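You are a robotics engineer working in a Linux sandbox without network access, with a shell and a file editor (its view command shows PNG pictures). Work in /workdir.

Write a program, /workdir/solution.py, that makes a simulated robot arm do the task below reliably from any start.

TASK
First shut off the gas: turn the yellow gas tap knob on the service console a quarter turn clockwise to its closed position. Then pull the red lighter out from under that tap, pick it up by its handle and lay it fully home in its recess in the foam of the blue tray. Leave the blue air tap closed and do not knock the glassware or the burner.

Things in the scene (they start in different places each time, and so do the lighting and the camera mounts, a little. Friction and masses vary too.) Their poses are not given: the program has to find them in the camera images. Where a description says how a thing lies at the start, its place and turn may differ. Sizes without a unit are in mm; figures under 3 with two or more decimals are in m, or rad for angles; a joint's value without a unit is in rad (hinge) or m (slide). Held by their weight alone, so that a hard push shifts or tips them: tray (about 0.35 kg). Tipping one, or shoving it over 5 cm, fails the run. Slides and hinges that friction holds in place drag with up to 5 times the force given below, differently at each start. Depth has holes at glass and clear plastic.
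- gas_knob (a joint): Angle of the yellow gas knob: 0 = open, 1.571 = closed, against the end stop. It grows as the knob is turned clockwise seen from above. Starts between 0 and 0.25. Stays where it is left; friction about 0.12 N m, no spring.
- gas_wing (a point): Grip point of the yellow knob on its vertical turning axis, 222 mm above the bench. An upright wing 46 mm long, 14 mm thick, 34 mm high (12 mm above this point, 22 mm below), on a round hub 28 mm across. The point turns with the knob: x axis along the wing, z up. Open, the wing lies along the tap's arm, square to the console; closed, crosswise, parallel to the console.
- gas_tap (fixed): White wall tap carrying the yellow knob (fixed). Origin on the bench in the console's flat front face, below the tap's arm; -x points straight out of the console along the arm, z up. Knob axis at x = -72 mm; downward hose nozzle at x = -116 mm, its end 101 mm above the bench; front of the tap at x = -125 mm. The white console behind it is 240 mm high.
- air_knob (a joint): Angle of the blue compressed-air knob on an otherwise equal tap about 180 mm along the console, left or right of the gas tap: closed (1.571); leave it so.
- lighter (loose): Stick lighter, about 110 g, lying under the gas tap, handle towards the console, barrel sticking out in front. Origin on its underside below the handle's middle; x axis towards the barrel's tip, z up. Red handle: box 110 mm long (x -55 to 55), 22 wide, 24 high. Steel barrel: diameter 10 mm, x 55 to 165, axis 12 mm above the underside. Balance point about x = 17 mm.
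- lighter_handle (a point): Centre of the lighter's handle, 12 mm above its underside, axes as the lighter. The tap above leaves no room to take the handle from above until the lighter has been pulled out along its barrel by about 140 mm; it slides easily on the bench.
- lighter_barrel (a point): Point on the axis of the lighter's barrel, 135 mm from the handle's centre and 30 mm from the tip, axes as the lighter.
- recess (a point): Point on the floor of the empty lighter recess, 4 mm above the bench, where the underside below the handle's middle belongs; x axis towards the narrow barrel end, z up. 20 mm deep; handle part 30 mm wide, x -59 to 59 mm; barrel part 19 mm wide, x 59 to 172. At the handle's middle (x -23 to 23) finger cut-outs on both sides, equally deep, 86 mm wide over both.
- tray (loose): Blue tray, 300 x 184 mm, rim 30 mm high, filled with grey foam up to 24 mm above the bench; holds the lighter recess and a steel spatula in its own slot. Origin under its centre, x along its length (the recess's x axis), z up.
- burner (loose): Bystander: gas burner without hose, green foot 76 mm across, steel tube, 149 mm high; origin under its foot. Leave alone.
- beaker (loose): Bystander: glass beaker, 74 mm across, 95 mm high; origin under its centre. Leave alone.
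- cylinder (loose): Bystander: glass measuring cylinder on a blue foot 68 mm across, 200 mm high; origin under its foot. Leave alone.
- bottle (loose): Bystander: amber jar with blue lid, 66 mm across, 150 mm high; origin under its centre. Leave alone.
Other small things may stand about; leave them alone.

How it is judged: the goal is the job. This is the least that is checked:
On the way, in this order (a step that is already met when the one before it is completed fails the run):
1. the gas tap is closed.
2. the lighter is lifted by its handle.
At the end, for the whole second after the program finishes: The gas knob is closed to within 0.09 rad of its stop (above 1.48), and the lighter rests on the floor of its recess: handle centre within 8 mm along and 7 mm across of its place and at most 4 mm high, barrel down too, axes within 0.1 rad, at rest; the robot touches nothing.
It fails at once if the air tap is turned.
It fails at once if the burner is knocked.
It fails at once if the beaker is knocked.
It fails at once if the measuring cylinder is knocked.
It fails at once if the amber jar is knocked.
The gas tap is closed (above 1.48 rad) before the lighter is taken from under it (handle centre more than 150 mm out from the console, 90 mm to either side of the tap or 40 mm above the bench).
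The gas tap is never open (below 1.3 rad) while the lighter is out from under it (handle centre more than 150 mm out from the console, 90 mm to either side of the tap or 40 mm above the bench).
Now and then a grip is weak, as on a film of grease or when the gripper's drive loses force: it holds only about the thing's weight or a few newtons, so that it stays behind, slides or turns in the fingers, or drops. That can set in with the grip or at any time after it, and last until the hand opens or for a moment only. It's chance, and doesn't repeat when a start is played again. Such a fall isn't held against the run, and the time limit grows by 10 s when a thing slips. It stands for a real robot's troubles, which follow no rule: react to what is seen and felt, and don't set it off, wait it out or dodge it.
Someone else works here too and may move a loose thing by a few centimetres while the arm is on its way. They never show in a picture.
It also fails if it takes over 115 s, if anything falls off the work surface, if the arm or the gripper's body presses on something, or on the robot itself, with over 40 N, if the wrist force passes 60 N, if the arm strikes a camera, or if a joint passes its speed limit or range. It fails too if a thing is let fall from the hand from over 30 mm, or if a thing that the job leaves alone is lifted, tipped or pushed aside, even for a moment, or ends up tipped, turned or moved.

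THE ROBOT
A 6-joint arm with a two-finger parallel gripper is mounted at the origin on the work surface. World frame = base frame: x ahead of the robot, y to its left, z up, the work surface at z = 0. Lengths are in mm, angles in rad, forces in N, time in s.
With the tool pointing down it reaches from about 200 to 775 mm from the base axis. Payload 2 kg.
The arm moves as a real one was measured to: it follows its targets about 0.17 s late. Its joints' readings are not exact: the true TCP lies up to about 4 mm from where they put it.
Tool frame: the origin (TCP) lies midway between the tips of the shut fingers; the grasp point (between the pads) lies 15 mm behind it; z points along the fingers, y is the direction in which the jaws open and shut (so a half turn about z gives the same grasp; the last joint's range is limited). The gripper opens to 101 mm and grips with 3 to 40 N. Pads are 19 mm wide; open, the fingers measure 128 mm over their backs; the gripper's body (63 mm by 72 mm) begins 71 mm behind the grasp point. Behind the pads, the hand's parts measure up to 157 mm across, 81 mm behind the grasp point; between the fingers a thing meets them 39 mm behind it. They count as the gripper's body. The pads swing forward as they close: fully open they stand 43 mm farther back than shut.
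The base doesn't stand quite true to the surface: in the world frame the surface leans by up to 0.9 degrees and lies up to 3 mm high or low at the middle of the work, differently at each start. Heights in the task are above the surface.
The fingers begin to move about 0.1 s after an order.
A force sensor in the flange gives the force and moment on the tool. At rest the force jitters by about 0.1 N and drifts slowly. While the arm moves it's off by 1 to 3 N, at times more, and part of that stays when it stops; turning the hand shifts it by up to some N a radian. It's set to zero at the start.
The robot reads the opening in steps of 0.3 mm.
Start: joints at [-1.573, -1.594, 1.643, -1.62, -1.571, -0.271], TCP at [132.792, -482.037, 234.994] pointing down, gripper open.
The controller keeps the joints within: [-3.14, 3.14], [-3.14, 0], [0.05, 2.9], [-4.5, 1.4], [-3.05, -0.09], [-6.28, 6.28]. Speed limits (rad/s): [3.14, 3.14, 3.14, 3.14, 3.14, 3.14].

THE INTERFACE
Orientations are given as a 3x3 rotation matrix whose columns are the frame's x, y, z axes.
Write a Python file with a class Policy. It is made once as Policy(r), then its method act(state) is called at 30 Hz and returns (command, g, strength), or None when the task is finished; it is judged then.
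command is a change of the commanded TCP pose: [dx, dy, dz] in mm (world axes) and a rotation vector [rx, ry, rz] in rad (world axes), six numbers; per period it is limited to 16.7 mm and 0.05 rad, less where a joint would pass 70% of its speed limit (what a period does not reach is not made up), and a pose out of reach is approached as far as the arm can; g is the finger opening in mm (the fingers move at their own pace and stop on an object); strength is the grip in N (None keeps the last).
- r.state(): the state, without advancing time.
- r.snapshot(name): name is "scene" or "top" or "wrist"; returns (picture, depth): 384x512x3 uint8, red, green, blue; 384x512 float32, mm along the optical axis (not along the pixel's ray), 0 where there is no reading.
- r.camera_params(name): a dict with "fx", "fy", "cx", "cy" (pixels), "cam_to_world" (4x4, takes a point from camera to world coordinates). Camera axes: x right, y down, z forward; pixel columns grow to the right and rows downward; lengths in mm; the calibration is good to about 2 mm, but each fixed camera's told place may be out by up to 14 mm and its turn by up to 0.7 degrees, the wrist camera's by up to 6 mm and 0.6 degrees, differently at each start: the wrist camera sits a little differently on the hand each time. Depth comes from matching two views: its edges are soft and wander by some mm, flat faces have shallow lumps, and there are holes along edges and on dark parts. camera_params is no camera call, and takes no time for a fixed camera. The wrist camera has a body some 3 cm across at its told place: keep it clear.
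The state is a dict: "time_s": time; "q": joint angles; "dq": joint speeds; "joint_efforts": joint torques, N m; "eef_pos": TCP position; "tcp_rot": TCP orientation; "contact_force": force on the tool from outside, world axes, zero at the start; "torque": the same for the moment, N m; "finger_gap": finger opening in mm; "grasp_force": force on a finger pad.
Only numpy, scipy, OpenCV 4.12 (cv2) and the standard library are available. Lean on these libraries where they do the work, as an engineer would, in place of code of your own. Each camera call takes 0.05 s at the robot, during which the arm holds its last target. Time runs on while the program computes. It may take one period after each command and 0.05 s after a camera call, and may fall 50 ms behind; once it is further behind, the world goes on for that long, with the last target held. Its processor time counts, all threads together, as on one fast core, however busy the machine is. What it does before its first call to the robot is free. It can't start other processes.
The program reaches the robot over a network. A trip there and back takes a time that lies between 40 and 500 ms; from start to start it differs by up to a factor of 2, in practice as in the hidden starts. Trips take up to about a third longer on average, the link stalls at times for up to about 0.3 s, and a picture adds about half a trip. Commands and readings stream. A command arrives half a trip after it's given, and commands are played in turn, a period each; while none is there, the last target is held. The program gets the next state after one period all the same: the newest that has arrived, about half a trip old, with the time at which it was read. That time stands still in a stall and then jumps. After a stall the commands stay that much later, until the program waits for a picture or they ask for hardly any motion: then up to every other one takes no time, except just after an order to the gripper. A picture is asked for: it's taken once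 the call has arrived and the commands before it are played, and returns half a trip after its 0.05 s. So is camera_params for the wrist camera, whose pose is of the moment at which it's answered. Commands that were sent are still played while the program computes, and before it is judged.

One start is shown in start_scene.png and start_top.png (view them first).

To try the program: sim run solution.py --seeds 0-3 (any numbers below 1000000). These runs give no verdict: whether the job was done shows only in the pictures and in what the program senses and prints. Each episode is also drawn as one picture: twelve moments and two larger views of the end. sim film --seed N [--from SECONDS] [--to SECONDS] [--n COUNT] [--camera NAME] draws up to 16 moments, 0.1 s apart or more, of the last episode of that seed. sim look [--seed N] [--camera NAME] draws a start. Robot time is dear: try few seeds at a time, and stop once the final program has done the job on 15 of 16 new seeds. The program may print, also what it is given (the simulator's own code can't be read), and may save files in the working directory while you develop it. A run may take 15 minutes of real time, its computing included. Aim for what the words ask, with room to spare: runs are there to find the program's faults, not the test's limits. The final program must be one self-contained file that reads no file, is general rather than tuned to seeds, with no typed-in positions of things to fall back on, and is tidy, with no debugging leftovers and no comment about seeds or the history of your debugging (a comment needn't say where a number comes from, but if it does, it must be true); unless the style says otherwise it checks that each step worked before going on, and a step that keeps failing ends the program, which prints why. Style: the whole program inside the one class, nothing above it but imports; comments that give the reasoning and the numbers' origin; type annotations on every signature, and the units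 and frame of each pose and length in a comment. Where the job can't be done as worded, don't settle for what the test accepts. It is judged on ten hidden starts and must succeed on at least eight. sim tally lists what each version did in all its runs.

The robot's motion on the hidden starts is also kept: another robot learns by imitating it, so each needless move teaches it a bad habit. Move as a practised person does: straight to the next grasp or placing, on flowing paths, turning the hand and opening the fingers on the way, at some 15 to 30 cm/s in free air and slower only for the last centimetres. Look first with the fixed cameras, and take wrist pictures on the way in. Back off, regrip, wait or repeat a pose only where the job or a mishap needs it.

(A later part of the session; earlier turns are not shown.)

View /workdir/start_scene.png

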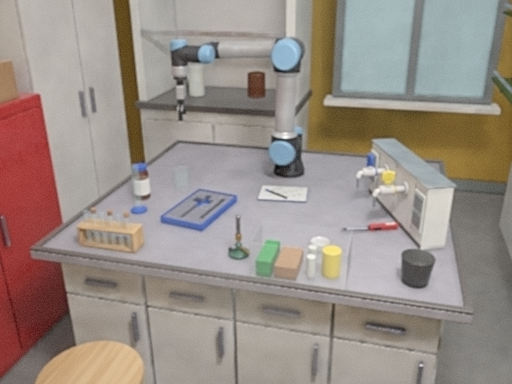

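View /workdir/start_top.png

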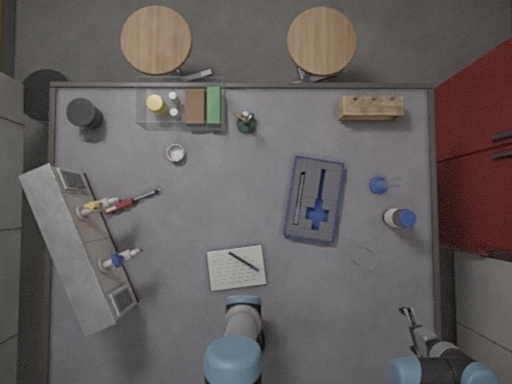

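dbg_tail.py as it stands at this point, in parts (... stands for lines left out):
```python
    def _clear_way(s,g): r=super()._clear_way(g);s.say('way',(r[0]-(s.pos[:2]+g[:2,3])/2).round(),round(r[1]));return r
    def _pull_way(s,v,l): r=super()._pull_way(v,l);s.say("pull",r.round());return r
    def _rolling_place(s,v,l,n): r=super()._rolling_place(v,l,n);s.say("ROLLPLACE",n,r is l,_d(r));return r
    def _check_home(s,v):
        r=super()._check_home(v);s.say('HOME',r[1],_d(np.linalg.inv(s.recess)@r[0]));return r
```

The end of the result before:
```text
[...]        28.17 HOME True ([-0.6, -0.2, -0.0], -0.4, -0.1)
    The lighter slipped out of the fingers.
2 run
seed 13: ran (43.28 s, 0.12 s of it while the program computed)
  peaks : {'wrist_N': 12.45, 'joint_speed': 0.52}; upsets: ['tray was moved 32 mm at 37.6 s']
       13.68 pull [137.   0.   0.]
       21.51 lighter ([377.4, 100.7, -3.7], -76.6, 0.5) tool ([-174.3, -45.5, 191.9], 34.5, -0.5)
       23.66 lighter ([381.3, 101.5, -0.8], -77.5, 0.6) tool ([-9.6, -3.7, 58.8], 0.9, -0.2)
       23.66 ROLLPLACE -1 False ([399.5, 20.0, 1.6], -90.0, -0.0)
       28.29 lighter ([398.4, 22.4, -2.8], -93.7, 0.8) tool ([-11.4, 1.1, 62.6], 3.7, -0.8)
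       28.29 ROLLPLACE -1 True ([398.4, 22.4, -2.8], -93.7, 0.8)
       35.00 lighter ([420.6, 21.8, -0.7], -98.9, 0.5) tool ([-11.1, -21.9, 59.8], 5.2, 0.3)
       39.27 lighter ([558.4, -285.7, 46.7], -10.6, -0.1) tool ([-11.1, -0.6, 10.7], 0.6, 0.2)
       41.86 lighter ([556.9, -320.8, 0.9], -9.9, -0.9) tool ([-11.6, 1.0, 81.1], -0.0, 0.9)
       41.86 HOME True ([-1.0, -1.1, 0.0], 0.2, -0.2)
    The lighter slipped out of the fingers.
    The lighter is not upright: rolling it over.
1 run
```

```bash
cd /workdir; cat > p12.py <<'E'
from ed import *
rep('''            far = np.linalg.norm(lighter[:2, 3] - view.tool[:2, 3]) > 210
            if far or not''','''            if np.linalg.norm(grasp[:2, 3] - self.pos[:2]) > 150 or not''')
rep('''        above = self._shift(self.tap, [self.KNOB_OUT, 0, self.WING_TOP + 40])[:3, 3]
''','''        above = np.r_[self._shift(self.tap, [self.KNOB_OUT, 0, 0])[:2, 3], self.WING_TOP + 45]  # world
''')
rep('''stop=lambda: self.state["finger_gap"] < 5)):''','''stop=self._empty)):''')
rep('''    def _dropped(''','''    def _empty(self) -> bool:
        """Whether the fingers have shut past the barrel's 10 mm."""
        return self.state["finger_gap"] < 5

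    def _dropped(''')
rep('''            yield from self._glide([self.pos + 70 * self.UP], self._hand(self._yaw(self.rot)), turn=(0.4, 1.0))
            return self._check_home((yield from self._look()))''','''            return (yield from self._check_home())''')
rep('''        self.gap = 44.0
        # Lost at the outset''','''        self.gap = 36.0
        if np.linalg.norm(self.pos[:2] - self.recess[:2, 3]) < 40:
            return (yield from self._check_home())
        # Lost at the outset''')
rep('''    def _check_home(self, view: SimpleNamespace) -> tuple[np.ndarray, bool]:
        """The lighter's pose in `view`, and whether it lies on the floor of the recess."""
''','''    def _check_home(self) -> Steps:
        """Rise clear and look; returns the lighter's pose and whether it is home."""
        clear = np.r_[self.pos[:2], max(self.pos[2], self.recess[2, 3] + 75)]
        yield from self._glide([clear], self._hand(self._yaw(self.rot)), turn=(0.4, 1.0))
        view = yield from self._look()
''')
between("        for band in (3.5, 2.0):","        # Glare can",'''        def misfit(x: np.ndarray, p: np.ndarray) -> np.ndarray:
            return np.r_[self._off_lighter(self._into(moved(x), p)), 0.3 * x]

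        for band in (3.5, 2.0):
            p = self._into(pose, points)
            # Leave out the collar between handle and barrel, and the bench.
            p = p[(np.abs(p[:, 1]) < 20) & (np.abs(p[:, 0] - 55) < 105) & (np.abs(p[:, 0] - 58) > 12)]
            p = p[(np.abs(self._off_lighter(p)) < band) & (p[:, 2] > 9)]
            if len(p) < 40:
                return None
            fit = least_squares(misfit, np.zeros(4), args=(p[::len(p) // 500 + 1],), loss="soft_l1",
                                f_scale=0.7, max_nfev=8)
            pose = pose @ moved(fit.x)
''')
save()
s=open('dbg_tail.py').read()
s=s.replace("def _check_home(s,v):\n        r=super()._check_home(v);","def _check_home(s):\n        r=yield from super()._check_home();")
open('dbg_tail.py','w').write(s)
E
python3 p12.py; awk 'length>118{print FILENAME":"NR": "length}' solution.py; wc -l solution.py; sed -n 1,470p solution.py
```

```bash
cd /workdir; sed -n '471,$p' solution.py
```

```text
solution.py:616: 120
solution.py:742: 124
989 solution.py
from collections import deque
from types import SimpleNamespace
from typing import Any, Callable, Generator, Optional, Sequence

import cv2
import numpy as np
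from scipy.interpolate import BSpline
from scipy.optimize import least_squares
from scipy.spatial import cKDTree
from scipy.spatial.transform import Rotation


class Policy:
    """Close the gas tap, pull the lighter out by its barrel, lay it in its recess.

    Lengths are in mm, angles in rad, forces in N. A pose is a 4x4 matrix from the
    thing's frame (as the task defines it) to the world unless a comment says otherwise.
    The job is a generator that yields one command a period. The top camera gives the
    rough layout; each grasp and placing is aimed by a wrist picture taken just before it.
    """

    Order = tuple[np.ndarray, float, float]  # TCP step (world), finger opening, grip
    Steps = Generator[Order, None, Any]

    DT = 1 / 30
    UP = np.array([0.0, 0.0, 1.0])  # world
    FLIP = np.diag([1.0, -1.0, -1.0])  # tool axes in the frame of a thing taken from above
    TRIES = 4

    # Motion.
    SPEED = 280.0  # mm/s in free air
    ACCEL = 700.0  # mm/s^2
    TURN_RATE = 1.25  # rad/s, under the interface's 1.5
    LAG = (0.08, 0.088)  # s, dead time and time constant fitted to the arm's 0.17 s lag
    BUMP = 25.0  # N, a force that no step of the job needs

    # Middle of the open fingertips' front edges, tool frame, as measured in wrist pictures.
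    OPEN_TIPS = np.array([8.2, 0.0, -43.6])

    # Tap, from the task: knob axis out from the console, wing top above the bench.
    KNOB_OUT = 72.0
    WING_TOP = 234.0

    # Lighter, in its own frame.
    BARREL_GRIPS = (140.0, 152.0, 125.0)  # x, best first; the pads end 15 mm short of the tip
    HANDLE_GRIPS = (9.0, 0.0, -9.0)  # x; near the balance point (17), pads inside the cut-outs
    TIP_HEIGHT = 5.0  # z of the fingertips: clear of the bench, below the barrel (7)
    FREE_OUT = 195.0  # pads this far from the console leave the hand 34 mm from the tap
    ROLL_GRIP = 100.0  # x; on the barrel, so that the handle's weight stays on the bench
    LOOK_HEIGHT = 60.0  # fingertips above a grasp for the last look, clear of the lighter

    # The recess as three rectangles (x centre, half length, half width), its own frame.
    RECESS = np.array([[0.0, 59.0, 15.0], [100.0, 72.0, 9.5], [0.0, 23.0, 43.0]])

    def __init__(self, r: Any) -> None:
        self.r = r
        self.state = r.state()
        self.pos = np.array(self.state["eef_pos"], float)  # commanded TCP, world
        self.rot = np.array(self.state["tcp_rot"], float)
        self.sent = deque([np.zeros(6)] * 20, maxlen=20)  # latest steps, newest first
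        self.gap = 101.0
        self.grip = 40.0
        self.top_error = np.zeros(3)  # what to add to the top camera's points, world
        self.tray_middle = None  # x, y in the recess's frame, once seen
        self.rolls_left = self.TRIES
        self.job = self._job()

    def act(self, state: dict) -> Optional[Order]:
        self.state = state
        try:
            return next(self.job, None)
        except RuntimeError as error:
            print(f"Giving up at {state['time_s']:.1f} s: {error}")
            return None

    # ------------------------------------------------------------------ the job

    def _job(self) -> Steps:
        self._survey()
        view = yield from self._close_gas()
        # The lighter's handle starts about under the knob, its barrel pointing out.
        lighter = self._shift(self.tap, [self.KNOB_OUT, 0, 0])
        seen = self._find_lighter(view, lighter, 90)
        lighter = lighter if seen is None else seen
        # Other things lying in front of the tap (world), for the pull to steer round.
        low = view.xyz[view.free & (view.height > 5) & (view.height < 90)][::3]
        p = self._into(lighter, low)
        self.clutter = low[(np.abs(p[:, 1]) > 18) | (p[:, 0] > 172)]
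        for _ in range(2 * self.TRIES):
            lighter = yield from self._fetch(lighter)
            lighter, home = yield from self._lay_home(lighter)
            if home:
                print(f"Done at {self.state['time_s']:.1f} s: gas closed, lighter home.")
                return
        raise RuntimeError("the lighter would not go home in its recess")

    def _close_gas(self) -> Steps:
        """Turn the knob to its stop; returns the wrist view that shows it closed."""
        self.gap = 38.0  # 12 mm of room on each side of the wing
        out = self._yaw(self.tap)
        above = np.r_[self._shift(self.tap, [self.KNOB_OUT, 0, 0])[:2, 3], self.WING_TOP + 45]  # world
        # Rise over the glassware at once, and bow outwards round the robot's base.
        cruise = max(above[2] + 40, self.pos[2])
        middle = (self.pos + above) / 2
        middle[:2] *= 480 / np.linalg.norm(middle[:2])
        via = [self.pos + 0.25 * (middle - self.pos), middle, above + 60 * self._unit(middle - above)]
        via = [np.r_[p[:2], cruise] for p in via]
        # The wing starts 0 to 0.25 rad turned: meet it halfway.
        yield from self._glide(via + [above], self._hand(out - 0.125))
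        view = yield from self._look()
        knob = self._find_knob(view, above)
        self._register(view, knob)
        out = self._yaw(self.tap)

        for _ in range(self.TRIES):
            # Of the wing's two directions, take the one within the knob's travel.
            angle = (out - self._yaw(knob) + np.pi / 4) % np.pi - np.pi / 4
            # Fingertips 7 mm above the hub put the pads' middle on the grip point.
            grasp = knob[:3, 3] - 27 * self.UP
            via = [knob[:3, 3] + 25 * self.UP, knob[:3, 3], grasp] if self.pos[2] > knob[2, 3] else [grasp]
            arrived = yield from self._glide(via, self._hand(out - angle), turn=(0.0, 0.6), speed=170)
            if arrived and (yield from self._close(14.0, 40.0)):
                # 0.04 rad past the stop takes up the pads' give and the error of sight.
                yield from self._turn_knob(np.pi / 2 + 0.04 - angle)
            # A wing left askew needs room for its 48 mm diagonal.
            yield from self._open(38.0 if self.state["finger_gap"] < 16 else 58.0)
            view = yield from self._look()
            knob = self._find_knob(view, self.pos)
            # The tap is closed from 0.09 rad before its stop; demand about half of that.
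            if abs(np.cos(out - self._yaw(knob))) < 0.05:
                return view
            print("The gas knob is not at its stop: gripping it again.")
        raise RuntimeError("the gas knob would not close")

    def _turn_knob(self, angle: float) -> Steps:
        """Turn the gripped knob clockwise by `angle`, unless it prises the fingers apart."""
        start = self.rot
        count = max(int(1.5 * abs(angle) / self.TURN_RATE / self.DT), 12)
        # Five more periods let the lagging arm arrive before the fingers let go.
        for share in self._ease(np.arange(1, count + 6) / count):
            if self.state["finger_gap"] > 18:
                return
            # The knob's axis is fixed, and each mm off it loads the arm with some 12 N.
            # Letting the target trail the measured TCP takes that load off.
            pos = self.pos + 0.2 * np.clip(self.state["eef_pos"] - self.pos, -2, 2)
            yield self._order(pos, Rotation.from_rotvec(-angle * share * self.UP).as_matrix() @ start)

    def _fetch(self, lighter: np.ndarray) -> Steps:
        """Get the lighter, last known at pose `lighter`, into the hand by its handle.

        Returns the pose at which it was gripped.
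        """
        for _ in range(3 * self.TRIES):
            grips, self.gap = (self.BARREL_GRIPS, 34.0) if self._under_tap(lighter) else (self.HANDLE_GRIPS, 44.0)
            yield from self._travel(self._grasp(lighter, grips[0], self.LOOK_HEIGHT))
            view = yield from self._look()
            seen = self._find_lighter(view, lighter, 160)
            if seen is None:
                lighter = yield from self._search()
                continue
            lighter = seen
            roll = self._roll_needed(view, lighter) if self.rolls_left else 0
            place = self._rolling_place(view, lighter, roll) if roll else None
            if place is lighter:
                yield from self._roll(lighter, roll)
                continue

            handle = None if self._under_tap(lighter) else self._choose_grasp(view, lighter, self.HANDLE_GRIPS, 22.0)
            grasp = self._choose_grasp(view, lighter, self.BARREL_GRIPS, 10.0) if handle is None else handle
            if grasp is None:
                raise RuntimeError("there is no room for the fingers beside the lighter")
            # A grasp far from the hand was seen poorly: look again from over it.
            if np.linalg.norm(grasp[:2, 3] - self.pos[:2]) > 150 or not (yield from self._descend(grasp)):
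                continue
            if handle is None:
                lighter = yield from self._pull(lighter, self._pull_way(view, lighter))
            elif not (yield from self._close(22.0, 22.0)):
                print("The fingers missed the handle.")
                yield from self._open(30.0)
            elif place is not None:
                lighter = yield from self._set_down(place, np.linalg.inv(self._tool()) @ lighter)
            else:
                return lighter
        raise RuntimeError("the lighter could not be pulled out and gripped")

    def _pull(self, lighter: np.ndarray, way: np.ndarray) -> Steps:
        """Slide the lighter by its barrel along `way` (its own frame); returns its new pose."""
        # A light grip is plenty for 110 g and lets the handle stay down on the bench.
        if (yield from self._close(10.0, 12.0)):
            # Rise 1 mm on the way, as the bench's slope is only known to 0.6 degrees.
            if (yield from self._glide([self.pos + lighter[:3, :3] @ way + self.UP], speed=200,
                                       stop=self._empty)):
                lighter = self._shift(lighter, way)
            else:
                print("The barrel slipped out of the fingers.")
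        yield from self._open(22.0)
        return lighter

    def _roll(self, lighter: np.ndarray, sense: int) -> Steps:
        """Tip a fallen lighter onto its next face, by `sense` about its x axis.

        The round barrel can be gripped at a slant, as far as the bench lets the lower
        finger. The handle is turned 1.05 rad on its edge; past 0.83 it falls on by itself.
        """
        print("The lighter is not upright: rolling it over.")
        self.rolls_left -= 1
        level = self._grasp(lighter, self.ROLL_GRIP, 12.5)  # TCP on the barrel's axis

        def leaning(angle: float, aside: float, lift: float) -> np.ndarray:
            """TCP pose with the barrel moved `aside` and up by `lift`, 3 mm inside the pads."""
            pose = self._shift(level, [0, sense * aside, -lift])
            pose[:3, :3] = pose[:3, :3] @ Rotation.from_rotvec([sense * angle, 0, 0]).as_matrix()
            return self._shift(pose, [0, 0, 3])

        self.gap = 20.0
        if (yield from self._descend(leaning(-0.28, 0, 0))) and (yield from self._close(9.0, 20.0)):
            # The axis arcs over the edge, which stays on the bench so as not to roll back.
            over, past = leaning(0.1, 5, 8), leaning(0.77, 16, 5.5)
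            yield from self._glide([over[:3, 3], past[:3, 3]], past[:3, :3], speed=60)
            yield from self._hold(4)
            self.grip = 4.0  # the lower finger may open against the bench
            yield from self._open(18.0)
            self.gap = 30.0
        clear = leaning(0.0, 23, 45)
        yield from self._glide([leaning(0.3, 23, 10)[:3, 3], clear[:3, 3]], clear[:3, :3], speed=70)

    def _lay_home(self, lighter: np.ndarray) -> Steps:
        """Carry the gripped lighter to the recess and let go.

        Returns the lighter's last known pose and whether it is home.
        """
        held = np.linalg.inv(self._tool()) @ lighter  # the lighter's pose in the tool frame
        # Arrive 24 mm over the tray's rim, and a little back so as not to hide the cut-outs.
        hover = self._shift(self.recess, [-15, 0, 50]) @ np.linalg.inv(held)
        yield from self._travel(hover, self._dropped)
        for _ in range(self.TRIES):
            if self._dropped():
                break
            view = yield from self._look()
            seen = self._find_lighter(view, view.tool @ held, 90)
            recess = self._find_recess(view, self.recess, 80, 0.35)
            if seen is None or recess is None:
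                yield from self._glide([self._shift(self._tool(), [-25, 0, -30])[:3, 3]], stop=self._dropped)
                continue
            self.recess = recess
            held = self._squared(np.linalg.inv(view.tool) @ seen)
            if not self._fits(held):
                print("The lighter has shifted in the fingers: laying it down to regrip.")
                return (yield from self._set_down(lighter, held)), False
            # Let go 0.5 mm above the floor rather than press on it.
            goal = self._shift(recess, [0, 0, 0.5]) @ np.linalg.inv(held)
            if np.linalg.norm(goal[:2, 3] - self.pos[:2]) > 60:
                # Too far aside to line up on the way down: aim again from over it.
                goal[2, 3] += 45
                yield from self._glide([goal[:3, 3]], goal[:3, :3], stop=self._dropped)
                continue
            if not (yield from self._descend(goal, self._dropped)):
                continue
            yield from self._hold(3)  # the lagging arm arrives before the fingers let go
            yield from self._open(36.0)  # the fingers' backs stay 11 mm inside the cut-outs
            return (yield from self._check_home())
        else:
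            raise RuntimeError("the recess could not be found and entered")
        print("The lighter slipped out of the fingers.")
        self.gap = 36.0
        if np.linalg.norm(self.pos[:2] - self.recess[:2, 3]) < 40:
            return (yield from self._check_home())
        # Lost at the outset, it lies about where it was taken from.
        if np.linalg.norm(self.pos[:2] - lighter[:2, 3]) > 150:
            lighter = yield from self._search()
        return lighter, False

    def _set_down(self, place: np.ndarray, held: np.ndarray) -> Steps:
        """Lay the lighter, at `held` in the tool frame, at the pose `place`, which is returned."""
        goal = self._shift(place, [0, 0, 3]) @ np.linalg.inv(held)
        goal[2, 3] = max(goal[2, 3], place[2, 3] + self.TIP_HEIGHT)
        over = goal.copy()
        over[2, 3] += 45
        yield from self._travel(over, self._dropped)
        if not self._dropped():
            yield from self._descend(goal, self._dropped)
        yield from self._open(44.0)
        return place

    def _empty(self) -> bool:
        """Whether the fingers have shut past the barrel's 10 mm."""
        return self.state["finger_gap"] < 5

    def _dropped(self) -> bool:
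        """Whether the fingers have shut past the handle's 22 mm."""
        return self.state["finger_gap"] < 17

    def _check_home(self) -> Steps:
        """Rise clear and look; returns the lighter's pose and whether it is home."""
        clear = np.r_[self.pos[:2], max(self.pos[2], self.recess[2, 3] + 75)]
        yield from self._glide([clear], self._hand(self._yaw(self.rot)), turn=(0.4, 1.0))
        view = yield from self._look()
        lighter = self._find_lighter(view, self.recess, 90)
        if lighter is None:
            return self.recess, False
        recess = self._find_recess(view, self.recess, 30, 0.15)
        if recess is not None:
            self.recess = recess
        error = np.linalg.inv(self.recess) @ lighter
        # Somewhat tighter than the task's 8, 7 and 4 mm and 0.1 rad.
        home = np.all(np.abs(error[:3, 3]) < [7, 6, 3]) and error[0, 0] > np.cos(0.06)
        if home and self._roll_needed(view, lighter):
            if not self.rolls_left:
                raise RuntimeError("the lighter is in its recess, but could not be rolled upright")
            home = False
        if not home:
            print("The lighter is not seated: taking it up again.")
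        return lighter, bool(home)

    def _search(self) -> Steps:
        """Find a lost lighter: first from above the hand, then by the top camera."""
        high = np.r_[self.pos[:2], max(self.pos[2], 190.0)]
        yield from self._glide([high], self._hand(self._yaw(self.rot)))
        guess = self._pose(self.pos * [1, 1, 0], self._yaw(self.rot))
        lighter = self._find_lighter((yield from self._look()), guess, 400)
        if lighter is None:
            # Draw the arm in, out of the top camera's sight of the bench.
            aside = np.r_[260 * self._unit(self.pos[:2]), 330.0]
            yield from self._glide([np.r_[self.pos[:2], 330.0], aside])
            lighter = self._find_lighter(self._look_top(), guess, 800)
        if lighter is None:
            raise RuntimeError("the lighter is nowhere to be seen")
        return lighter

    # ------------------------------------------------------------------ planning

    def _out(self, lighter: np.ndarray) -> float:
        """How far from the console the grip on the handle is."""
        return float(self._into(self.tap, self._shift(lighter, [self.HANDLE_GRIPS[0], 0, 0])[:3, 3])[0])

    def _under_tap(self, lighter: np.ndarray) -> bool:
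        """Whether the handle is too near the console to be taken from above."""
        return self._out(lighter) < self.FREE_OUT

    def _grasp(self, lighter: np.ndarray, x: float, z: float) -> np.ndarray:
        """TCP pose with the fingertips at (x, 0, z) in the lighter's frame.

        The wrist camera sits on the tool's +x side, so it faces away from the tap.
        """
        pose = self._shift(lighter, [x, 0, z])
        pose[:3, :3] = pose[:3, :3] @ self.FLIP
        # The taps reach 125 mm out; the hand needs 36 mm more, and the camera 15 mm.
        hand, camera = self._into(self.tap, np.array([pose[:3, 3], (pose @ self.mount)[:3, 3]]))[:, 0]
        if hand < 165 or camera < 145:
            raise RuntimeError("the lighter lies where the hand would hit the taps")
        return pose

    def _choose_grasp(self, view: SimpleNamespace, lighter: np.ndarray, grips: Sequence[float],
                      width: float) -> Optional[np.ndarray]:
        """TCP pose of the first of `grips` (x, lighter's frame) with room for the fingers.

        Sets the opening to go with it: wide for a part `width` thick, narrow in a tight spot.
        """
        p = self._into(lighter, view.xyz[view.free][::2])
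        y = np.abs(p[:, 1])
        for gap in (width + 22, width + 8):
            for x in grips:
                z = p[(np.abs(p[:, 0] - x) < 11) & (y > 15) & (y < gap / 2 + 14) & (p[:, 2] < 40), 2]
                tips = max(np.percentile(z, 95) + 2 if len(z) > 30 else 0.0, self.TIP_HEIGHT)
                if tips < 4 + width / 2:  # any higher leaves the pads too little to hold
                    self.gap = gap
                    return self._grasp(lighter, x, tips)
        return None

    def _squared(self, held: np.ndarray) -> np.ndarray:
        """The seen pose `held` (tool frame), less such skew as is only an error of sight.

        The pads centre and square the handle better than the camera can tell.
        """
        y, yaw = held[1, 3], self._yaw(held)
        pose = self._pose([held[0, 3], y - np.clip(y, -0.7, 0.7), held[2, 3]],
                          yaw - np.clip(yaw, -0.01, 0.01), np.arcsin(held[2, 0]))
        pose[:3, :3] = pose[:3, :3] @ self.FLIP
        return pose

    def _fits(self, held: np.ndarray) -> bool:
        """Whether the fingers fit the cut-outs with the lighter at `held` (tool frame)."""
        # The pads' front and back edges, up to the foam's top, in the lighter's frame.
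        pads = self._into(held, np.array([[x, 0, -z] for x in (-9.5, 9.5) for z in range(0, 30, 2)]))
        sunk = pads[pads[:, 2] < 20]
        return bool(abs(held[2, 0]) < 0.5 and np.all(np.abs(sunk[:, 0]) < 22) and np.all(sunk[:, 2] > 0.5))

    def _pull_way(self, view: SimpleNamespace, lighter: np.ndarray) -> np.ndarray:
        """The pull (lighter's frame): along the barrel, slanting only to miss clutter."""
        if not self._under_tap(lighter):
            # It has fallen against something: draw it sideways, away from that.
            p = self._into(lighter, view.xyz[view.free][::2])
            y = p[(np.abs(p[:, 0]) < 55) & (np.abs(np.abs(p[:, 1]) - 30) < 15) & (p[:, 2] > 10), 1]
            return np.array([0.0, -np.copysign(30, y.sum()), 0.0])
        p = self._into(lighter, self.clutter)
        out = self.tap[:3, 0] @ lighter[:3, :3]
        best = (np.inf, np.zeros(3))
        for slant in (0.0, -0.12, 0.12, -0.25, 0.25, -0.4, 0.4, -0.55, 0.55):
            heading = np.array([1.0, slant, 0.0])
            way = heading * (self.FREE_OUT + 22 - self._out(lighter)) / max(heading @ out, 0.5)
            # The fingers' backs sweep 26 mm to each side, the tip 25 mm ahead of the grip.
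            ahead = p[:, 0] - self.BARREL_GRIPS[0]
            aside = np.abs(p[:, 1] - slant * np.clip(ahead, 0, way[0]))
            hits = np.sum((ahead > 0) & (((ahead < way[0] + 18) & (aside < 34)) |
                                         ((ahead < way[0] + 35) & (aside < 15))))
            if hits < best[0] - 4:
                best = (hits, way)
        return best[1]

    def _rolling_place(self, view: SimpleNamespace, lighter: np.ndarray, sense: int) -> Optional[np.ndarray]:
        """The nearest pose with room for the arm to lean over; `lighter` itself if it has."""
        grid = np.mgrid[380:661:20, -0.5:0.51:0.05, -np.pi:np.pi:np.pi / 8].reshape(3, -1)
        spots = np.vstack([lighter[:2, 3], (grid[0] * [np.cos(grid[1]), np.sin(grid[1])]).T])  # world x, y
        yaws = np.r_[self._yaw(lighter), grid[2]]
        ahead = np.c_[np.cos(yaws), np.sin(yaws)]
        aside = sense * np.c_[np.sin(yaws), -np.cos(yaws)]
        wrist = spots + self.ROLL_GRIP * ahead + 260 * aside
        # The wrist keeps clear of the robot's base and within reach.
        room = 150 - np.abs(np.linalg.norm(wrist, axis=1) - 560)
        room = np.minimum(room, (spots - self.tap[:2, 3]) @ self.tap[:2, 0] - self.FREE_OUT - 20)
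        # (height it passes over, room it needs, where ahead and aside): lighter, hand, wrist.
        for over, need, where in ((-50, 55, [(-45, 10), (25, 10), (100, 15), (150, 10)]),
                                  (45, 100, [(100, 70), (100, 160), (150, 130)]),
                                  (170, 190, [(100, 260)])):
            tree = cKDTree(self.obstacles[self.obstacles[:, 2] > over, :2])
            for x, y in where:
                gap = tree.query(spots + x * ahead + y * aside, distance_upper_bound=need + 1)[0]
                room = np.minimum(room, gap - need)
        if room[0] > -12 and abs(lighter[2, 3] - view.plane @ [*spots[0], 1]) < 4:
            return lighter
        swing = np.abs(np.angle(np.exp(1j * (yaws - yaws[0]))))
        cost = np.where(room > 0, np.linalg.norm(spots - spots[0], axis=1) + 100 * swing, np.inf)
        best = 1 + np.argmin(cost[1:])
        if np.isinf(cost[best]):
            self.rolls_left = 0
            return None
        return self._pose(np.r_[spots[best], view.plane @ [*spots[best], 1]], yaws[best])

    def _travel(self, goal: np.ndarray, stop: Optional[Callable[[], bool]] = None) -> Steps:
        """Go up, across and down to the TCP pose `goal`, as low as obstacles allow."""
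        start, end = self.pos, goal[:3, 3]
        across = np.linalg.norm(end[:2] - start[:2])
        if across < 30:
            yield from self._glide([np.r_[start[:2], max(start[2], end[2])], end], goal[:3, :3],
                                   turn=(0.5, 1.0), stop=stop)
            return
        if start[2] > 150 and (start - self.tap[:3, 3]) @ self.tap[:3, 0] < 125:
            # From the knob: lift the fingers off the wing, and be turned square to the
            # console before going down in front of the tap.
            top = self.tap[2, 3] + self.WING_TOP + 40
            front = end + 25 * self.tap[:3, 0]
            via = [np.r_[start[:2], top - 20], np.r_[start[:2], top], np.r_[front[:2], top],
                   np.r_[front[:2], (top + end[2]) / 2], end]
            yield from self._glide(via, goal[:3, :3], turn=(0.08, 0.7), stop=stop)
            return
        middle, height = self._clear_way(goal)
        via = [np.r_[middle, max(height, (start[2] + height) / 2)], np.r_[end[:2], height], end]
        if start[2] < height - 5:
            via.insert(0, np.r_[start[:2], height])
        yield from self._glide(via, goal[:3, :3], turn=(0.1, 0.9), stop=stop)

    def _clear_way(self, goal: np.ndarray) -> tuple[np.ndarray, float]:
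        """A middle control point (world x, y) and TCP height (world z) for going to `goal`.

        A low way keeps a slip harmless, so bow towards the base before going over things.
        """
        start, end = self.pos, goal[:3, 3]
        low = max(end[2], self.tap[2, 3] + 65)
        middle = (start[:2] + end[:2]) / 2
        if np.linalg.norm(end - start) < 180:
```

```text
            return middle, low
        t = np.linspace(0.1, 0.9, 17)[:, None]
        swing = np.angle(np.exp(1j * (self._yaw(goal) - self._yaw(self.rot))))
        yaw = self._yaw(self.rot) + swing * self._ease((t - 0.1) / 0.8)
        tree = cKDTree(self.obstacles[:, :2])
        best = (np.inf, middle)
        for bow in (0, 80, 160, 240):
            bent = middle - bow * self._unit(middle)
            way = (1 - t) ** 2 * start[:2] + 2 * t * (1 - t) * bent + t ** 2 * end[:2]
            # The lighter's length is swept with 70 mm to spare for things that get moved.
            swept = np.vstack([way + x * np.c_[np.cos(yaw), np.sin(yaw)] for x in (-50, 20, 90, 160)])
            near = np.concatenate(tree.query_ball_point(swept, 70)).astype(int)
            height = max(low, self.obstacles[near, 2].max(initial=0) + 40)
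            if height < best[0] - 10 and (bow == 0 or np.linalg.norm(way, axis=1).min() > 300):
                best = (height, bent)
        return best[1], float(best[0])

    # ------------------------------------------------------------------ motion

    def _order(self, pos: np.ndarray, rot: np.ndarray) -> Order:
        """The command that takes the commanded TCP to `pos`, `rot` (world)."""
        step = np.r_[pos - self.pos, Rotation.from_matrix(rot @ self.rot.T).as_rotvec()]
        self.pos, self.rot = pos, rot
        self.sent.appendleft(step)
        return step, self.gap, self.grip

    def _hold(self, periods: int) -> Steps:
        for _ in range(periods):
            yield self._order(self.pos, self.rot)

    def _glide(self, via: Sequence[np.ndarray], rot: Optional[np.ndarray] = None,
               turn: tuple[float, float] = (0.0, 1.0), speed: float = SPEED, ending: float = 6.0,
               stop: Optional[Callable[[], bool]] = None) -> Steps:
        """Follow a spline with control points `via` (world) to the last of them.

        The hand turns to `rot` over the share `turn` of the way. Near the end the speed
        is `ending` (1/s) times the distance left. Returns False if `stop` cut it short.
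        """
        start = self.rot
        spin = Rotation.from_matrix((start if rot is None else rot) @ start.T).as_rotvec()
        points = np.array([self.pos, *via])
        degree = min(2, len(via))
        knots = np.r_[[0] * degree, np.linspace(0, 1, len(points) - degree + 1), [1] * degree]
        curve = BSpline(knots, points, degree)(np.linspace(0, 1, 200))
        run = np.r_[0, np.cumsum(np.linalg.norm(np.diff(curve, axis=0), axis=1) + 1e-6)]
        share = np.linspace(0, 1, 120)
        path = np.column_stack([np.interp(share * run[-1], run, c) for c in curve.T])
        turned = self._ease((share - turn[0]) / (turn[1] - turn[0]))

        # Fastest speed along the way within the limits on speed, turning and acceleration.
        # A turn counts as a way of 100 mm a radian, so that turning on the spot works too.
        angle = np.linalg.norm(spin)
        length = max(run[-1], 100 * angle, 1.0)
        s, ds = share * length, length / (len(share) - 1)
        bend = np.linalg.norm(np.gradient(np.gradient(path, ds, axis=0), ds, axis=0), axis=1)
        limit = np.minimum.reduce([
            np.sqrt(1.5 * self.ACCEL / (bend + 1e-9)),
            self.TURN_RATE / (angle * np.gradient(turned, ds) + 1e-9),
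            np.minimum(speed, 20 + ending * (length - s))])
        limit[0] = 10
        v = np.sqrt(np.min(limit ** 2 + 2 * self.ACCEL * np.abs(s[:, None] - s), axis=1))
        time = np.r_[0, np.cumsum(2 * ds / (v[1:] + v[:-1]))]
        ticks = np.linspace(0, time[-1], int(time[-1] / self.DT) + 2)[1:]

        rest = np.array(self.state["contact_force"])
        for k in np.interp(ticks, time, share):
            if stop is not None and stop():
                return False
            if np.linalg.norm(self.state["contact_force"] - rest) > self.BUMP:
                print("The hand met something: backing off.")
                yield from self._back_off()
                return False
            pos = np.array([np.interp(k, share, c) for c in path.T])
            yield self._order(pos, Rotation.from_rotvec(spin * np.interp(k, share, turned)).as_matrix() @ start)
        return True

    def _back_off(self) -> Steps:
        """Retrace the latest steps, the quickest way out of a contact."""
        for step in list(self.sent):
            yield self._order(self.pos - step[:3], Rotation.from_rotvec(-step[3:]).as_matrix() @ self.rot)

    def _descend(self, goal: np.ndarray, stop: Optional[Callable[[], bool]] = None) -> Steps:
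        """Line up over the TCP pose `goal` in the first part of the way, then sink onto it."""
        end = goal[:3, 3]
        above = max(self.pos[2] - end[2], 40.0) * self.UP
        via = [end + 0.9 * above, end + 0.55 * above, end]
        return (yield from self._glide(via, goal[:3, :3], turn=(0.0, 0.45), speed=150, ending=4.0, stop=stop))

    def _close(self, width: float, grip: float) -> Steps:
        """Shut the fingers with `grip`; returns whether they hold something `width` thick."""
        self.gap, self.grip = 0.0, grip
        first = self.state["finger_gap"]
        gaps = deque(maxlen=3)
        for _ in range(60):
            read = self.state["time_s"]
            yield from self._hold(1)
            if self.state["time_s"] > read:  # in a stall the readings only seem to rest
                gaps.append(self.state["finger_gap"])
            if len(gaps) == 3 and np.ptp(gaps) < 0.5 and gaps[-1] < first - 2:
                break
        return abs(self.state["finger_gap"] - width) < 4

    def _open(self, gap: float) -> Steps:
        """Open to `gap`: the fingers start after 0.1 s and were measured at 125 mm/s."""
        travel = max(gap - self.state["finger_gap"], 0)
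        self.gap = gap
        yield from self._hold(int((0.1 + travel / 125) / self.DT))

    # ------------------------------------------------------------------ cameras

    def _survey(self) -> None:
        """Calibrate the wrist camera, and get the rough layout from the top camera."""
        self.wrist = self.r.camera_params("wrist")
        self.mount = np.linalg.inv(self._tool()) @ self.wrist["cam_to_world"]  # camera to tool
        self._calibrate_wrist()
        view = self._look_top()
        hue, saturation = view.hsv[..., 0], view.hsv[..., 1]
        # The console is the largest thing 240 mm high; the gas knob is yellow and as high.
        console = view.xyz[self._largest(view.free & (np.abs(view.height - 240) < 8), 5)][:, :2]
        if len(console) < 500:
            raise RuntimeError("the console is not in the top picture")
        centre, out = console.mean(0), self._axes(console)[1]
        yellow = view.xyz[view.free & (hue > 15) & (hue < 38) & (saturation > 55) & (np.abs(view.height - 220) < 30)]
        yellow = yellow[cKDTree(console).query(yellow[:, :2])[0] < 110]
        if len(yellow) < 4:
            raise RuntimeError("the yellow knob is not in the top picture")
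        knob = np.r_[np.median(yellow[:, :2], axis=0), 0]
        knob[2] = view.plane @ [*knob[:2], 1]
        out *= np.sign(out @ (knob[:2] - centre))
        # Frame under the gas tap in the console's face, with x out of the console.
        self.tap = self._shift(self._pose(knob, np.arctan2(out[1], out[0])), [-self.KNOB_OUT, 0, 0])

        blue = view.xyz[view.free & (hue > 100) & (hue < 130) & (saturation > 80) & (np.abs(view.height - 15) < 25)]
        if len(blue) < 50:
            raise RuntimeError("the blue tray is not in the top picture")
        self.recess = self._find_recess(view, self._pose(np.median(blue, axis=0), 0), 100, np.pi)
        if self.recess is None:
            raise RuntimeError("the recess is not in the top picture")
        near = np.linalg.norm(view.xyz - self.recess[:3, 3], axis=2) < 260
        tray = self._into(self.recess, view.xyz[self._largest(view.free & near & (np.abs(view.height - 25) < 7), 2)])
        self.tray_middle = np.percentile(tray[:, :2], [2, 98], axis=0).mean(0)

        # Obstacles (world): whatever stands on the bench, below the robot's arm.
        # Glass shows as a hole in the depth and counts as high as the measuring cylinder.
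        solid = view.xyz[view.free & (cv2.medianBlur(view.height, 5) > 5) & (view.height < 260)]
        glass = self._on_bench(view, cv2.morphologyEx((~view.free).view(np.uint8), cv2.MORPH_OPEN, np.ones((4, 4))) > 0)
        self.obstacles = np.vstack([solid[::2], glass[::2] + 200 * self.UP])

    def _calibrate_wrist(self) -> None:
        """Shift the told mount (up to 6 mm out) so that the open fingertips sit right."""
        depth = self.r.snapshot("wrist")[1]
        p = self._cloud(depth, self.wrist, self.mount)[(depth > 0) & (depth < 220)]  # tool frame
        tips = []
        for side in (-1, 1):
            finger = p[(np.abs(p[:, 0]) < 25) & (np.abs(side * p[:, 1] - 57) < 20) & (np.abs(p[:, 2] + 50) < 30)]
            if len(finger) < 200:
                raise RuntimeError("the wrist camera does not see the open fingers")
            finger = finger[finger[:, 2] > np.percentile(finger[:, 2], 99) - 20]
            face = finger[np.abs(finger[:, 0] - np.percentile(finger[:, 0], 70)) < 1.5]
            tips.append([np.median(face[:, 0]), np.percentile(face[:, 1], [3, 97]).mean(),
                         np.percentile(face[:, 2], 97)])
        self.mount[:3, 3] += self.OPEN_TIPS - np.mean(tips, axis=0)

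    def _register(self, view: SimpleNamespace, knob: np.ndarray) -> None:
        """Fix the tap's frame by the wrist `view`, and correct the top camera's findings."""
        p = self._into(self.tap, view.xyz[view.free][::5])
        face = p[(np.abs(p[:, 0]) < 45) & (np.abs(p[:, 1]) < 200) & (np.abs(p[:, 2] - 130) < 90)]
        yaw = self._yaw(self.tap)
        if len(face) > 300:
            # A robust line through the console's face, which has sockets and taps on it.
            dy, dx = cv2.fitLine(face[:, 1::-1].astype(np.float32), cv2.DIST_WELSCH, 1.5, 0.01, 0.001)[:2, 0]
            if abs(dx / dy) < 0.05:
                yaw -= np.arctan(dx / dy)
        tap = self._shift(self._pose(knob[:3, 3], yaw), [-self.KNOB_OUT, 0, -self.WING_TOP])
        self.top_error = tap[:3, 3] - self.tap[:3, 3]
        self.tap = tap
        self.recess[:3, 3] += self.top_error
        self.obstacles += self.top_error

    def _look_top(self) -> SimpleNamespace:
        picture, depth = self.r.snapshot("top")
        camera = self.r.camera_params("top")
        pose = np.array(camera["cam_to_world"])
        pose[:3, 3] += self.top_error
        return self._view(picture, depth, camera, pose, depth > 0)

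    def _behind(self) -> np.ndarray:
        """The part of the latest steps (world) that the lagging arm has still to make."""
        age = (np.arange(len(self.sent)) + 0.5) * self.DT
        return np.minimum(np.exp((self.LAG[0] - age) / self.LAG[1]), 1) @ np.array(self.sent)

    def _look(self) -> Steps:
        """Returns a wrist view, with the hand masked out."""
        # The picture is taken as the last command is played. A stall of the link shifts
        # that moment, so let the arm come close enough for the shift not to matter.
        while np.linalg.norm((behind := self._behind())[:3]) > 2.5:
            yield from self._hold(1)
        for _ in range(30):  # commands that a stall has held up
            if np.linalg.norm(self.state["eef_pos"] - self.pos) < 15:
                break
            yield from self._hold(1)
        picture, depth = self.r.snapshot("wrist")
        self.state = self.r.state()
        # The controller drops the part of a step that is too fast or too far for a joint.
        if (np.linalg.norm(self.state["eef_pos"] - self.pos) > 3 or
                Rotation.from_matrix(self.state["tcp_rot"] @ self.rot.T).magnitude() > 0.015):
            self.pos, self.rot = np.array(self.state["eef_pos"]), np.array(self.state["tcp_rot"])
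        tool = self._tool()
        tool[:3, 3] -= behind[:3]
        tool[:3, :3] = Rotation.from_rotvec(-behind[3:]).as_matrix() @ self.rot
        self.sent.extend([np.zeros(6)] * len(self.sent))

        x, y, z = np.moveaxis(self._cloud(depth, self.wrist, self.mount), 2, 0)  # tool frame
        fingers = (z < 3) & (np.abs(x) < 13) & (np.abs(y) > self.state["finger_gap"] / 2 - 2)
        hand = (np.abs(x) < 50) & (np.abs(y) < 90) & ((z < -36) | fingers)
        # The soft edges round the hand are depths of nothing.
        hand = cv2.dilate((hand & (depth > 0)).view(np.uint8), np.ones((5, 5))) > 0
        view = self._view(picture, depth, self.wrist, tool @ self.mount, (depth > 0) & ~hand)
        view.tool = tool
        return view

    def _view(self, picture: np.ndarray, depth: np.ndarray, camera: dict, pose: np.ndarray,
              free: np.ndarray) -> SimpleNamespace:
        """Per pixel: colour, world point and height above the bench fitted in this view."""
        xyz = self._cloud(depth, camera, pose)
        p = xyz[::5, ::5][free[::5, ::5]]
        p = p[np.abs(p[:, 2]) < 45]
        if len(p) < 100:
            raise RuntimeError("the bench is not in the picture")
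        # Everything stands on the bench, so start from the low points and tighten.
        terms = np.c_[p[:, :2], np.ones(len(p))]
        plane = np.array([0, 0, np.percentile(p[:, 2], 20)])  # z = plane @ (x, y, 1), world
        band = 8.0
        for _ in range(5):
            inside = np.abs(terms @ plane - p[:, 2]) < band
            plane = np.linalg.lstsq(terms[inside], p[inside, 2], rcond=None)[0]
            noise = float(np.std(terms[inside] @ plane - p[inside, 2]))
            band = max(2.5 * noise, 1.5)
        coarse = camera is not self.wrist
        return SimpleNamespace(
            hsv=cv2.cvtColor(cv2.blur(picture, (2, 2) if coarse else (3, 3)), cv2.COLOR_RGB2HSV),
            xyz=xyz, free=free, plane=plane, noise=noise, coarse=coarse, camera=camera, pose=pose,
            height=xyz @ np.float32([-plane[0], -plane[1], 1]) - np.float32(plane[2]))

    def _on_bench(self, view: SimpleNamespace, mask: np.ndarray) -> np.ndarray:
        """World points where the rays of the pixels in `mask` meet the bench."""
        eye = view.pose[:3, 3]
        rays = self._cloud(np.ones(mask.shape, np.float32), view.camera, view.pose)[mask] - eye
        normal = np.r_[-view.plane[:2], 1]
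        return eye + rays * ((view.plane[2] - normal @ eye) / (rays @ normal))[:, None]

    # ------------------------------------------------------------------ finding things

    def _find_knob(self, view: SimpleNamespace, near: np.ndarray) -> np.ndarray:
        """Pose of the middle of the wing's top (x along it, either way), by `near` (world)."""
        close = view.free & (np.abs(view.xyz[..., 0] - near[0]) < 55) & (np.abs(view.xyz[..., 1] - near[1]) < 55)
        close &= (view.xyz - self.tap[:3, 3].astype(np.float32)) @ self.tap[:3, 0].astype(np.float32) > 35
        top = self._largest(close & (np.abs(view.height - self.WING_TOP) < 8), 3)
        if top.sum() < 200 or not 12 < np.median(view.hsv[top, 0]) < 42:
            raise RuntimeError("the yellow knob is not under the hand")
        p = view.xyz[top]
        level = np.percentile(p[:, 2], 70)
        p = p[p[:, 2] > level - 4, :2]
        axes = self._axes(p)
        centre = np.percentile(p @ axes.T, [2, 98], axis=0).mean(0) @ axes
        return self._pose(np.r_[centre, level], np.arctan2(axes[0, 1], axes[0, 0]))

    def _find_lighter(self, view: SimpleNamespace, guess: np.ndarray, reach: float) -> Optional[np.ndarray]:
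        """The lighter's pose within `reach` of the pose `guess`; None if it is not seen."""
        middle = self._shift(guess, [55, 0, 0])[:3, 3]
        close = view.free & (view.height > 6) & (view.height < max(guess[2, 3], 0) + 90)
        close &= (np.abs(view.xyz[..., 0] - middle[0]) < reach + 110) & (np.abs(view.xyz[..., 1] - middle[1]) < reach + 110)
        hue, saturation = view.hsv[..., 0], view.hsv[..., 1]
        red = view.xyz[self._largest(close & ((hue < 7) | (hue > 170)) & (saturation > 65), 2)]
        points = view.xyz[close]
        pose = self._by_handle(view, red, points, guess) if len(red) > 30 else None
        if pose is None:
            pose = self._by_barrel(view, close, guess, reach)
        if pose is None or view.coarse:
            return pose

        # Refine sideways place, height, yaw and pitch on the surface of box and barrel.
        def moved(x: np.ndarray) -> np.ndarray:
            change = np.eye(4)  # in the lighter's frame, turning about its middle
            change[:3, :3] = Rotation.from_rotvec([0, x[2] / 100, x[3] / 100]).as_matrix()
            change[:3, 3] = [55, x[0], x[1]] - 55 * change[:3, 0]
            return change

        def misfit(x: np.ndarray, p: np.ndarray) -> np.ndarray:
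            return np.r_[self._off_lighter(self._into(moved(x), p)), 0.3 * x]

        for band in (3.5, 2.0):
            p = self._into(pose, points)
            # Leave out the collar between handle and barrel, and the bench.
            p = p[(np.abs(p[:, 1]) < 20) & (np.abs(p[:, 0] - 55) < 105) & (np.abs(p[:, 0] - 58) > 12)]
            p = p[(np.abs(self._off_lighter(p)) < band) & (p[:, 2] > 9)]
            if len(p) < 40:
                return None
            fit = least_squares(misfit, np.zeros(4), args=(p[::len(p) // 500 + 1],), loss="soft_l1",
                                f_scale=0.7, max_nfev=8)
            pose = pose @ moved(fit.x)
        # Glare can bleach the handle's front end; its top face still shows in the depth.
        p = self._into(pose, points)
        top = p[(np.abs(p[:, 0] - 55) < 40) & (np.abs(p[:, 1]) < 6) & (np.abs(p[:, 2] - 24) < 1.2), 0]
        if np.sum(top > 56) > 40:
            pose = self._shift(pose, [np.percentile(top, 99) - 55, 0, 0])
        return pose

    def _by_handle(self, view: SimpleNamespace, red: np.ndarray, points: np.ndarray,
                   guess: np.ndarray) -> Optional[np.ndarray]:
        """Rough lighter pose from its `red` points, if enough handle shows (all world)."""
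        axis, across, _ = self._axes(red)
        if not 45 < np.ptp(np.percentile(red @ axis, [2, 98])) < 125 or np.std(red @ across) > 12:
            return None
        # The handle's sides would skew the axis, so take it again from the top face alone.
        for _ in range(2):
            z = self._into(self._pose(np.zeros(3), np.arctan2(axis[1], axis[0]), np.arcsin(axis[2])), red)[:, 2]
            face = red[z > np.percentile(z, 75) - 2 - view.noise]
            axis = self._axes(face)[0]
        axis *= np.sign(axis @ guess[:3, 0])
        points = points[np.linalg.norm(points - face.mean(0), axis=1) < 170]
        best = (-np.inf, guess)
        for x, handicap in ((axis, 0.0), (-axis, 0.2)):  # in doubt, keep the guessed direction
            pose = self._pose(face.mean(0), np.arctan2(x[1], x[0]), np.arcsin(x[2]))
            # Go by the front end of the top face, which the hand does not hide.
            p = self._into(pose, face)
            front = np.percentile(p[:, 0], 99.5)
            pose = self._shift(pose, [front - 15, np.percentile(p[p[:, 0] > front - 30, 1], [3, 97]).mean(), -24])
            near = points[np.abs(self._into(pose, points)[:, 1]) < 32]
            for swing in np.linspace(-0.12, 0.12, 17):
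                swung = self._shift(pose @ self._pose(np.zeros(3), swing), [-40, 0, 0])
                score = self._barrel_score(view, near, swung) - handicap - 0.5 * abs(swing)
                if score > best[0]:
                    best = (score, swung)
        return best[1]

    def _barrel_score(self, view: SimpleNamespace, points: np.ndarray, pose: np.ndarray) -> float:
        """1 if world `points` show a free-standing barrel for a lighter at `pose`, 0 if level."""
        p = self._into(pose, points)
        p = p[(np.abs(p[:, 0] - 95) < 30) & (np.abs(p[:, 2] - 16) < 7)]
        y = p[:, 1] / (2 if view.coarse else 1)  # the top camera blurs it to twice its width
        inside = np.abs(y) < 9
        filled = np.zeros((6, 18))  # cells 10 mm along by 1 mm across
        filled[((p[inside, 0] - 65) / 10).astype(int), (y[inside] + 9).astype(int)] = 1
        return float(filled[:, 5:13].mean() - filled[:, [0, 1, 2, -3, -2, -1]].mean())

    def _by_barrel(self, view: SimpleNamespace, close: np.ndarray, guess: np.ndarray,
                   reach: float) -> Optional[np.ndarray]:
        """Rough pose of a lighter flat on the bench and turned about as `guess`, by its tip."""
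        ridge = close & (np.abs(view.height - 16.5) < 3.5)
        _, labels, stats, _ = cv2.connectedComponentsWithStats(ridge.view(np.uint8))
        best = (reach, None)
        for label in 1 + np.flatnonzero(stats[1:, cv2.CC_STAT_AREA] > 80):
            p = view.xyz[labels == label][:, :2]
            axis = self._axes(p)[0]
            axis *= np.sign(axis @ guess[:2, 0])
            # Only the front part: farther back the handle's edges are as high.
            p = p[p @ axis > np.max(p @ axis) - 90]
            axis, across = self._axes(p)
            axis *= np.sign(axis @ guess[:2, 0])
            along = (p - p.mean(0)) @ axis
            if np.ptp(along) < 40 or np.std(p @ across) > 4.5 or axis @ guess[:2, 0] < 0.75:
                continue
            origin = p.mean(0) + (np.percentile(along, 99.5) - 165) * axis
            pose = self._pose(np.r_[origin, view.plane @ [*origin, 1]],
                              np.arctan2(axis[1], axis[0]), np.arctan(view.plane[:2] @ axis))
            distance = np.linalg.norm(origin - guess[:2, 3])
            if distance < best[0] and self._barrel_score(view, view.xyz[close], self._shift(pose, [35, 0, 0])) > 0.5:
                best = (distance, pose)
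        return best[1]

    def _roll_needed(self, view: SimpleNamespace, lighter: np.ndarray) -> int:
        """Sense of the quarter turn about x that the lighter needs; 0 if upright or not visible.

        In the pictures its top has a white label behind the middle, its +y side a black
        trigger in front of it, and its -y side is plain red.
        """
        p = self._into(lighter, view.xyz[view.free])
        top = (np.abs(p[:, 1]) < 2.5) & (np.abs(p[:, 2] - 24) < 4)
        saturation = view.hsv[..., 1][view.free][top]
        label, plain, trigger = (saturation[np.abs(p[top, 0] - x) < 7] for x in (-30, -3, 24))
        if min(len(label), len(plain), len(trigger)) < 20 or np.median(label) < 0.6 * np.median(plain):
            return 0
        return -1 if np.median(trigger) < 0.6 * np.median(plain) else 1

    @staticmethod
    def _off_lighter(p: np.ndarray) -> np.ndarray:
        """Signed distance of points (lighter's frame) from the handle's or barrel's side."""
        y, z = np.abs(p[:, 1]), p[:, 2] - 12
        return np.where(p[:, 0] < 55, np.maximum(y - 11, np.abs(z) - 12), np.hypot(y, z) - 5)

    def _find_recess(self, view: SimpleNamespace, guess: np.ndarray, reach: float,
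                     span: float) -> Optional[np.ndarray]:
        """The recess's pose within `reach` and `span` (yaw) of the pose `guess`, or None."""
        size, cell = reach + 220, 4.0
        corner = guess[:2, 3] - size
        x, y = view.xyz[..., 0], view.xyz[..., 1]
        close = view.free & (np.abs(x - guess[0, 3]) < size) & (np.abs(y - guess[1, 3]) < size)
        foam = close & (np.abs(view.height - 24) < 3 * view.noise + 0.5)
        hollow = close & (view.height < 24) & ~foam
        if foam.sum() < 300:
            return None

        # Coarse: slide the turned outline over a map of hollow (+1) and foam (-1) cells.
        cells = int(2 * size / cell) + 1
        chart = np.zeros((cells, cells), np.float32)
        for mask, value in ((hollow & (view.height < 14), 1), (foam, -1)):
            chart[((x[mask] - corner[0]) / cell).astype(int), ((y[mask] - corner[1]) / cell).astype(int)] = value
        grid = np.moveaxis(np.mgrid[-55:56, -55:56] * cell, 0, 2)  # x, y in the recess's frame
        off = self._off_recess(grid.reshape(-1, 2)).reshape(111, 111)
        if self.tray_middle is None:
            outline = np.float32(off < -1) - 0.6 * np.float32((off > 1) & (off < 14))
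        else:
            # The foam's whole footprint still matches when the lighter hides the slot.
            outline = -np.float32((off > 0) & np.all(np.abs(grid - self.tray_middle) < [148, 90], axis=2))
        best = (-np.inf, np.zeros(3))
        for yaw in self._yaw(guess) + np.linspace(-span, span, 2 * int(span / 0.08) + 1):
            turned = cv2.warpAffine(outline, cv2.getRotationMatrix2D((55, 55), np.degrees(yaw), 1), (111, 111))
            _, score, _, (j, i) = cv2.minMaxLoc(cv2.matchTemplate(chart, turned, cv2.TM_CCORR))
            if score > best[0]:
                best = (score, np.r_[corner + (np.array([i, j]) + 55.5) * cell, yaw])

        # Fine: lay the outline on the foam's edge pixels.
        edge = view.xyz[foam & (cv2.dilate(hollow.view(np.uint8), np.ones((3, 3))) > 0) &
                        (cv2.dilate((hollow & (view.height < 14)).view(np.uint8), np.ones((11, 11))) > 0)]

        def misfit(place: np.ndarray, p: np.ndarray) -> np.ndarray:
            return self._off_recess(self._into(self._pose(np.r_[place[:2], 0], place[2]), p)[:, :2])

        place = best[1]  # world x, y and yaw
        for band in (10.0, 6.0, 3 * view.noise + 0.5):
            p = edge[np.abs(misfit(place, edge)) < band]
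            if len(p) < 60:
                return None
            place = least_squares(misfit, place, args=(p[::len(p) // 600 + 1],), loss="soft_l1",
                                  x_scale=[1, 1, 0.01], max_nfev=10).x
        # Believe it only if the cut-outs, which fix its place along the slot, fit well.
        x, y = np.abs(self._into(self._pose(np.r_[place[:2], 0], place[2]), edge)[:, :2].T)
        fits = np.abs(misfit(place, edge)) < band
        cut_outs = (x < 45) & (y > 19) & (y < 48)
        if not view.coarse and (np.sum(fits & cut_outs & (y < 39)) < 15 or fits[cut_outs].mean() < 0.8):
            return None
        around = misfit(place, view.xyz[foam][::5]) < 25
        floor = np.median(view.height[foam][::5][around]) - 20 + view.plane @ [*place[:2], 1]
        slope = view.plane[:2] @ [np.cos(place[2]), np.sin(place[2])]
        return self._pose(np.r_[place[:2], floor], place[2], np.arctan(slope))

    def _off_recess(self, p: np.ndarray) -> np.ndarray:
        """Signed distance of points (x, y in the recess's frame) from its outline."""
        centre, half_x, half_y = self.RECESS.T[:, :, None]
        return np.maximum(np.abs(p[:, 0] - centre) - half_x, np.abs(p[:, 1]) - half_y).min(0)

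    # ------------------------------------------------------------------ geometry

    def _tool(self) -> np.ndarray:
        """The commanded TCP pose."""
        pose = np.eye(4)
        pose[:3, :3], pose[:3, 3] = self.rot, self.pos
        return pose

    def _hand(self, yaw: float) -> np.ndarray:
        """Tool orientation (world) pointing down, with its x axis at `yaw`."""
        return self._pose(np.zeros(3), yaw)[:3, :3] @ self.FLIP

    @staticmethod
    def _pose(origin: np.ndarray, yaw: float, rise: float = 0.0) -> np.ndarray:
        """Pose at `origin` (world) whose x axis heads to `yaw` and climbs by `rise`."""
        pose = np.eye(4)
        pose[:3, :3] = Rotation.from_euler("ZY", [yaw, -rise]).as_matrix()
        pose[:3, 3] = origin
        return pose

    @staticmethod
    def _shift(pose: np.ndarray, offset: Sequence[float]) -> np.ndarray:
        """`pose` moved by `offset`, given in its own frame."""
        moved = pose.copy()
        moved[:3, 3] += pose[:3, :3] @ offset
        return moved

    @staticmethod
    def _into(pose: np.ndarray, points: np.ndarray) -> np.ndarray:
        """World `points` in the frame of `pose`."""
        return (points - pose[:3, 3]) @ pose[:3, :3]

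    @staticmethod
    def _cloud(depth: np.ndarray, camera: dict, pose: np.ndarray) -> np.ndarray:
        """A point per pixel, in the frame in which the camera has `pose`."""
        rows, columns = depth.shape
        x = np.float32((np.arange(columns) - camera["cx"]) / camera["fx"])
        y = np.float32((np.arange(rows) - camera["cy"]) / camera["fy"])[:, None]
        return cv2.transform(cv2.merge([x * depth, y * depth, depth]), pose[:3])

    @staticmethod
    def _largest(mask: np.ndarray, thickness: int) -> np.ndarray:
        """The largest patch of `mask` that is at least `thickness` pixels thick."""
        core = cv2.erode(mask.view(np.uint8), np.ones((thickness, thickness)), anchor=(0, 0))
        core = cv2.dilate(core, np.ones((thickness, thickness)), anchor=(thickness - 1, thickness - 1))
        count, labels, stats, _ = cv2.connectedComponentsWithStats(core)
        return labels == (1 + np.argmax(stats[1:, cv2.CC_STAT_AREA]) if count > 1 else -1)

    @staticmethod
    def _axes(points: np.ndarray) -> np.ndarray:
        """Principal directions of `points` as rows, the longest first."""
        return np.linalg.eigh(np.cov(points.T))[1].T[::-1].copy()

    @staticmethod
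    def _yaw(pose: np.ndarray) -> float:
        """Heading of a pose's or orientation's x axis, seen from above."""
        return float(np.arctan2(pose[1, 0], pose[0, 0]))

    @staticmethod
    def _unit(vector: np.ndarray) -> np.ndarray:
        return vector / np.linalg.norm(vector)

    @staticmethod
    def _ease(t: np.ndarray) -> np.ndarray:
        """Smooth rise from 0 to 1 as `t` goes from 0 to 1."""
        t = np.clip(t, 0, 1)
        return t * t * (3 - 2 * t)
```

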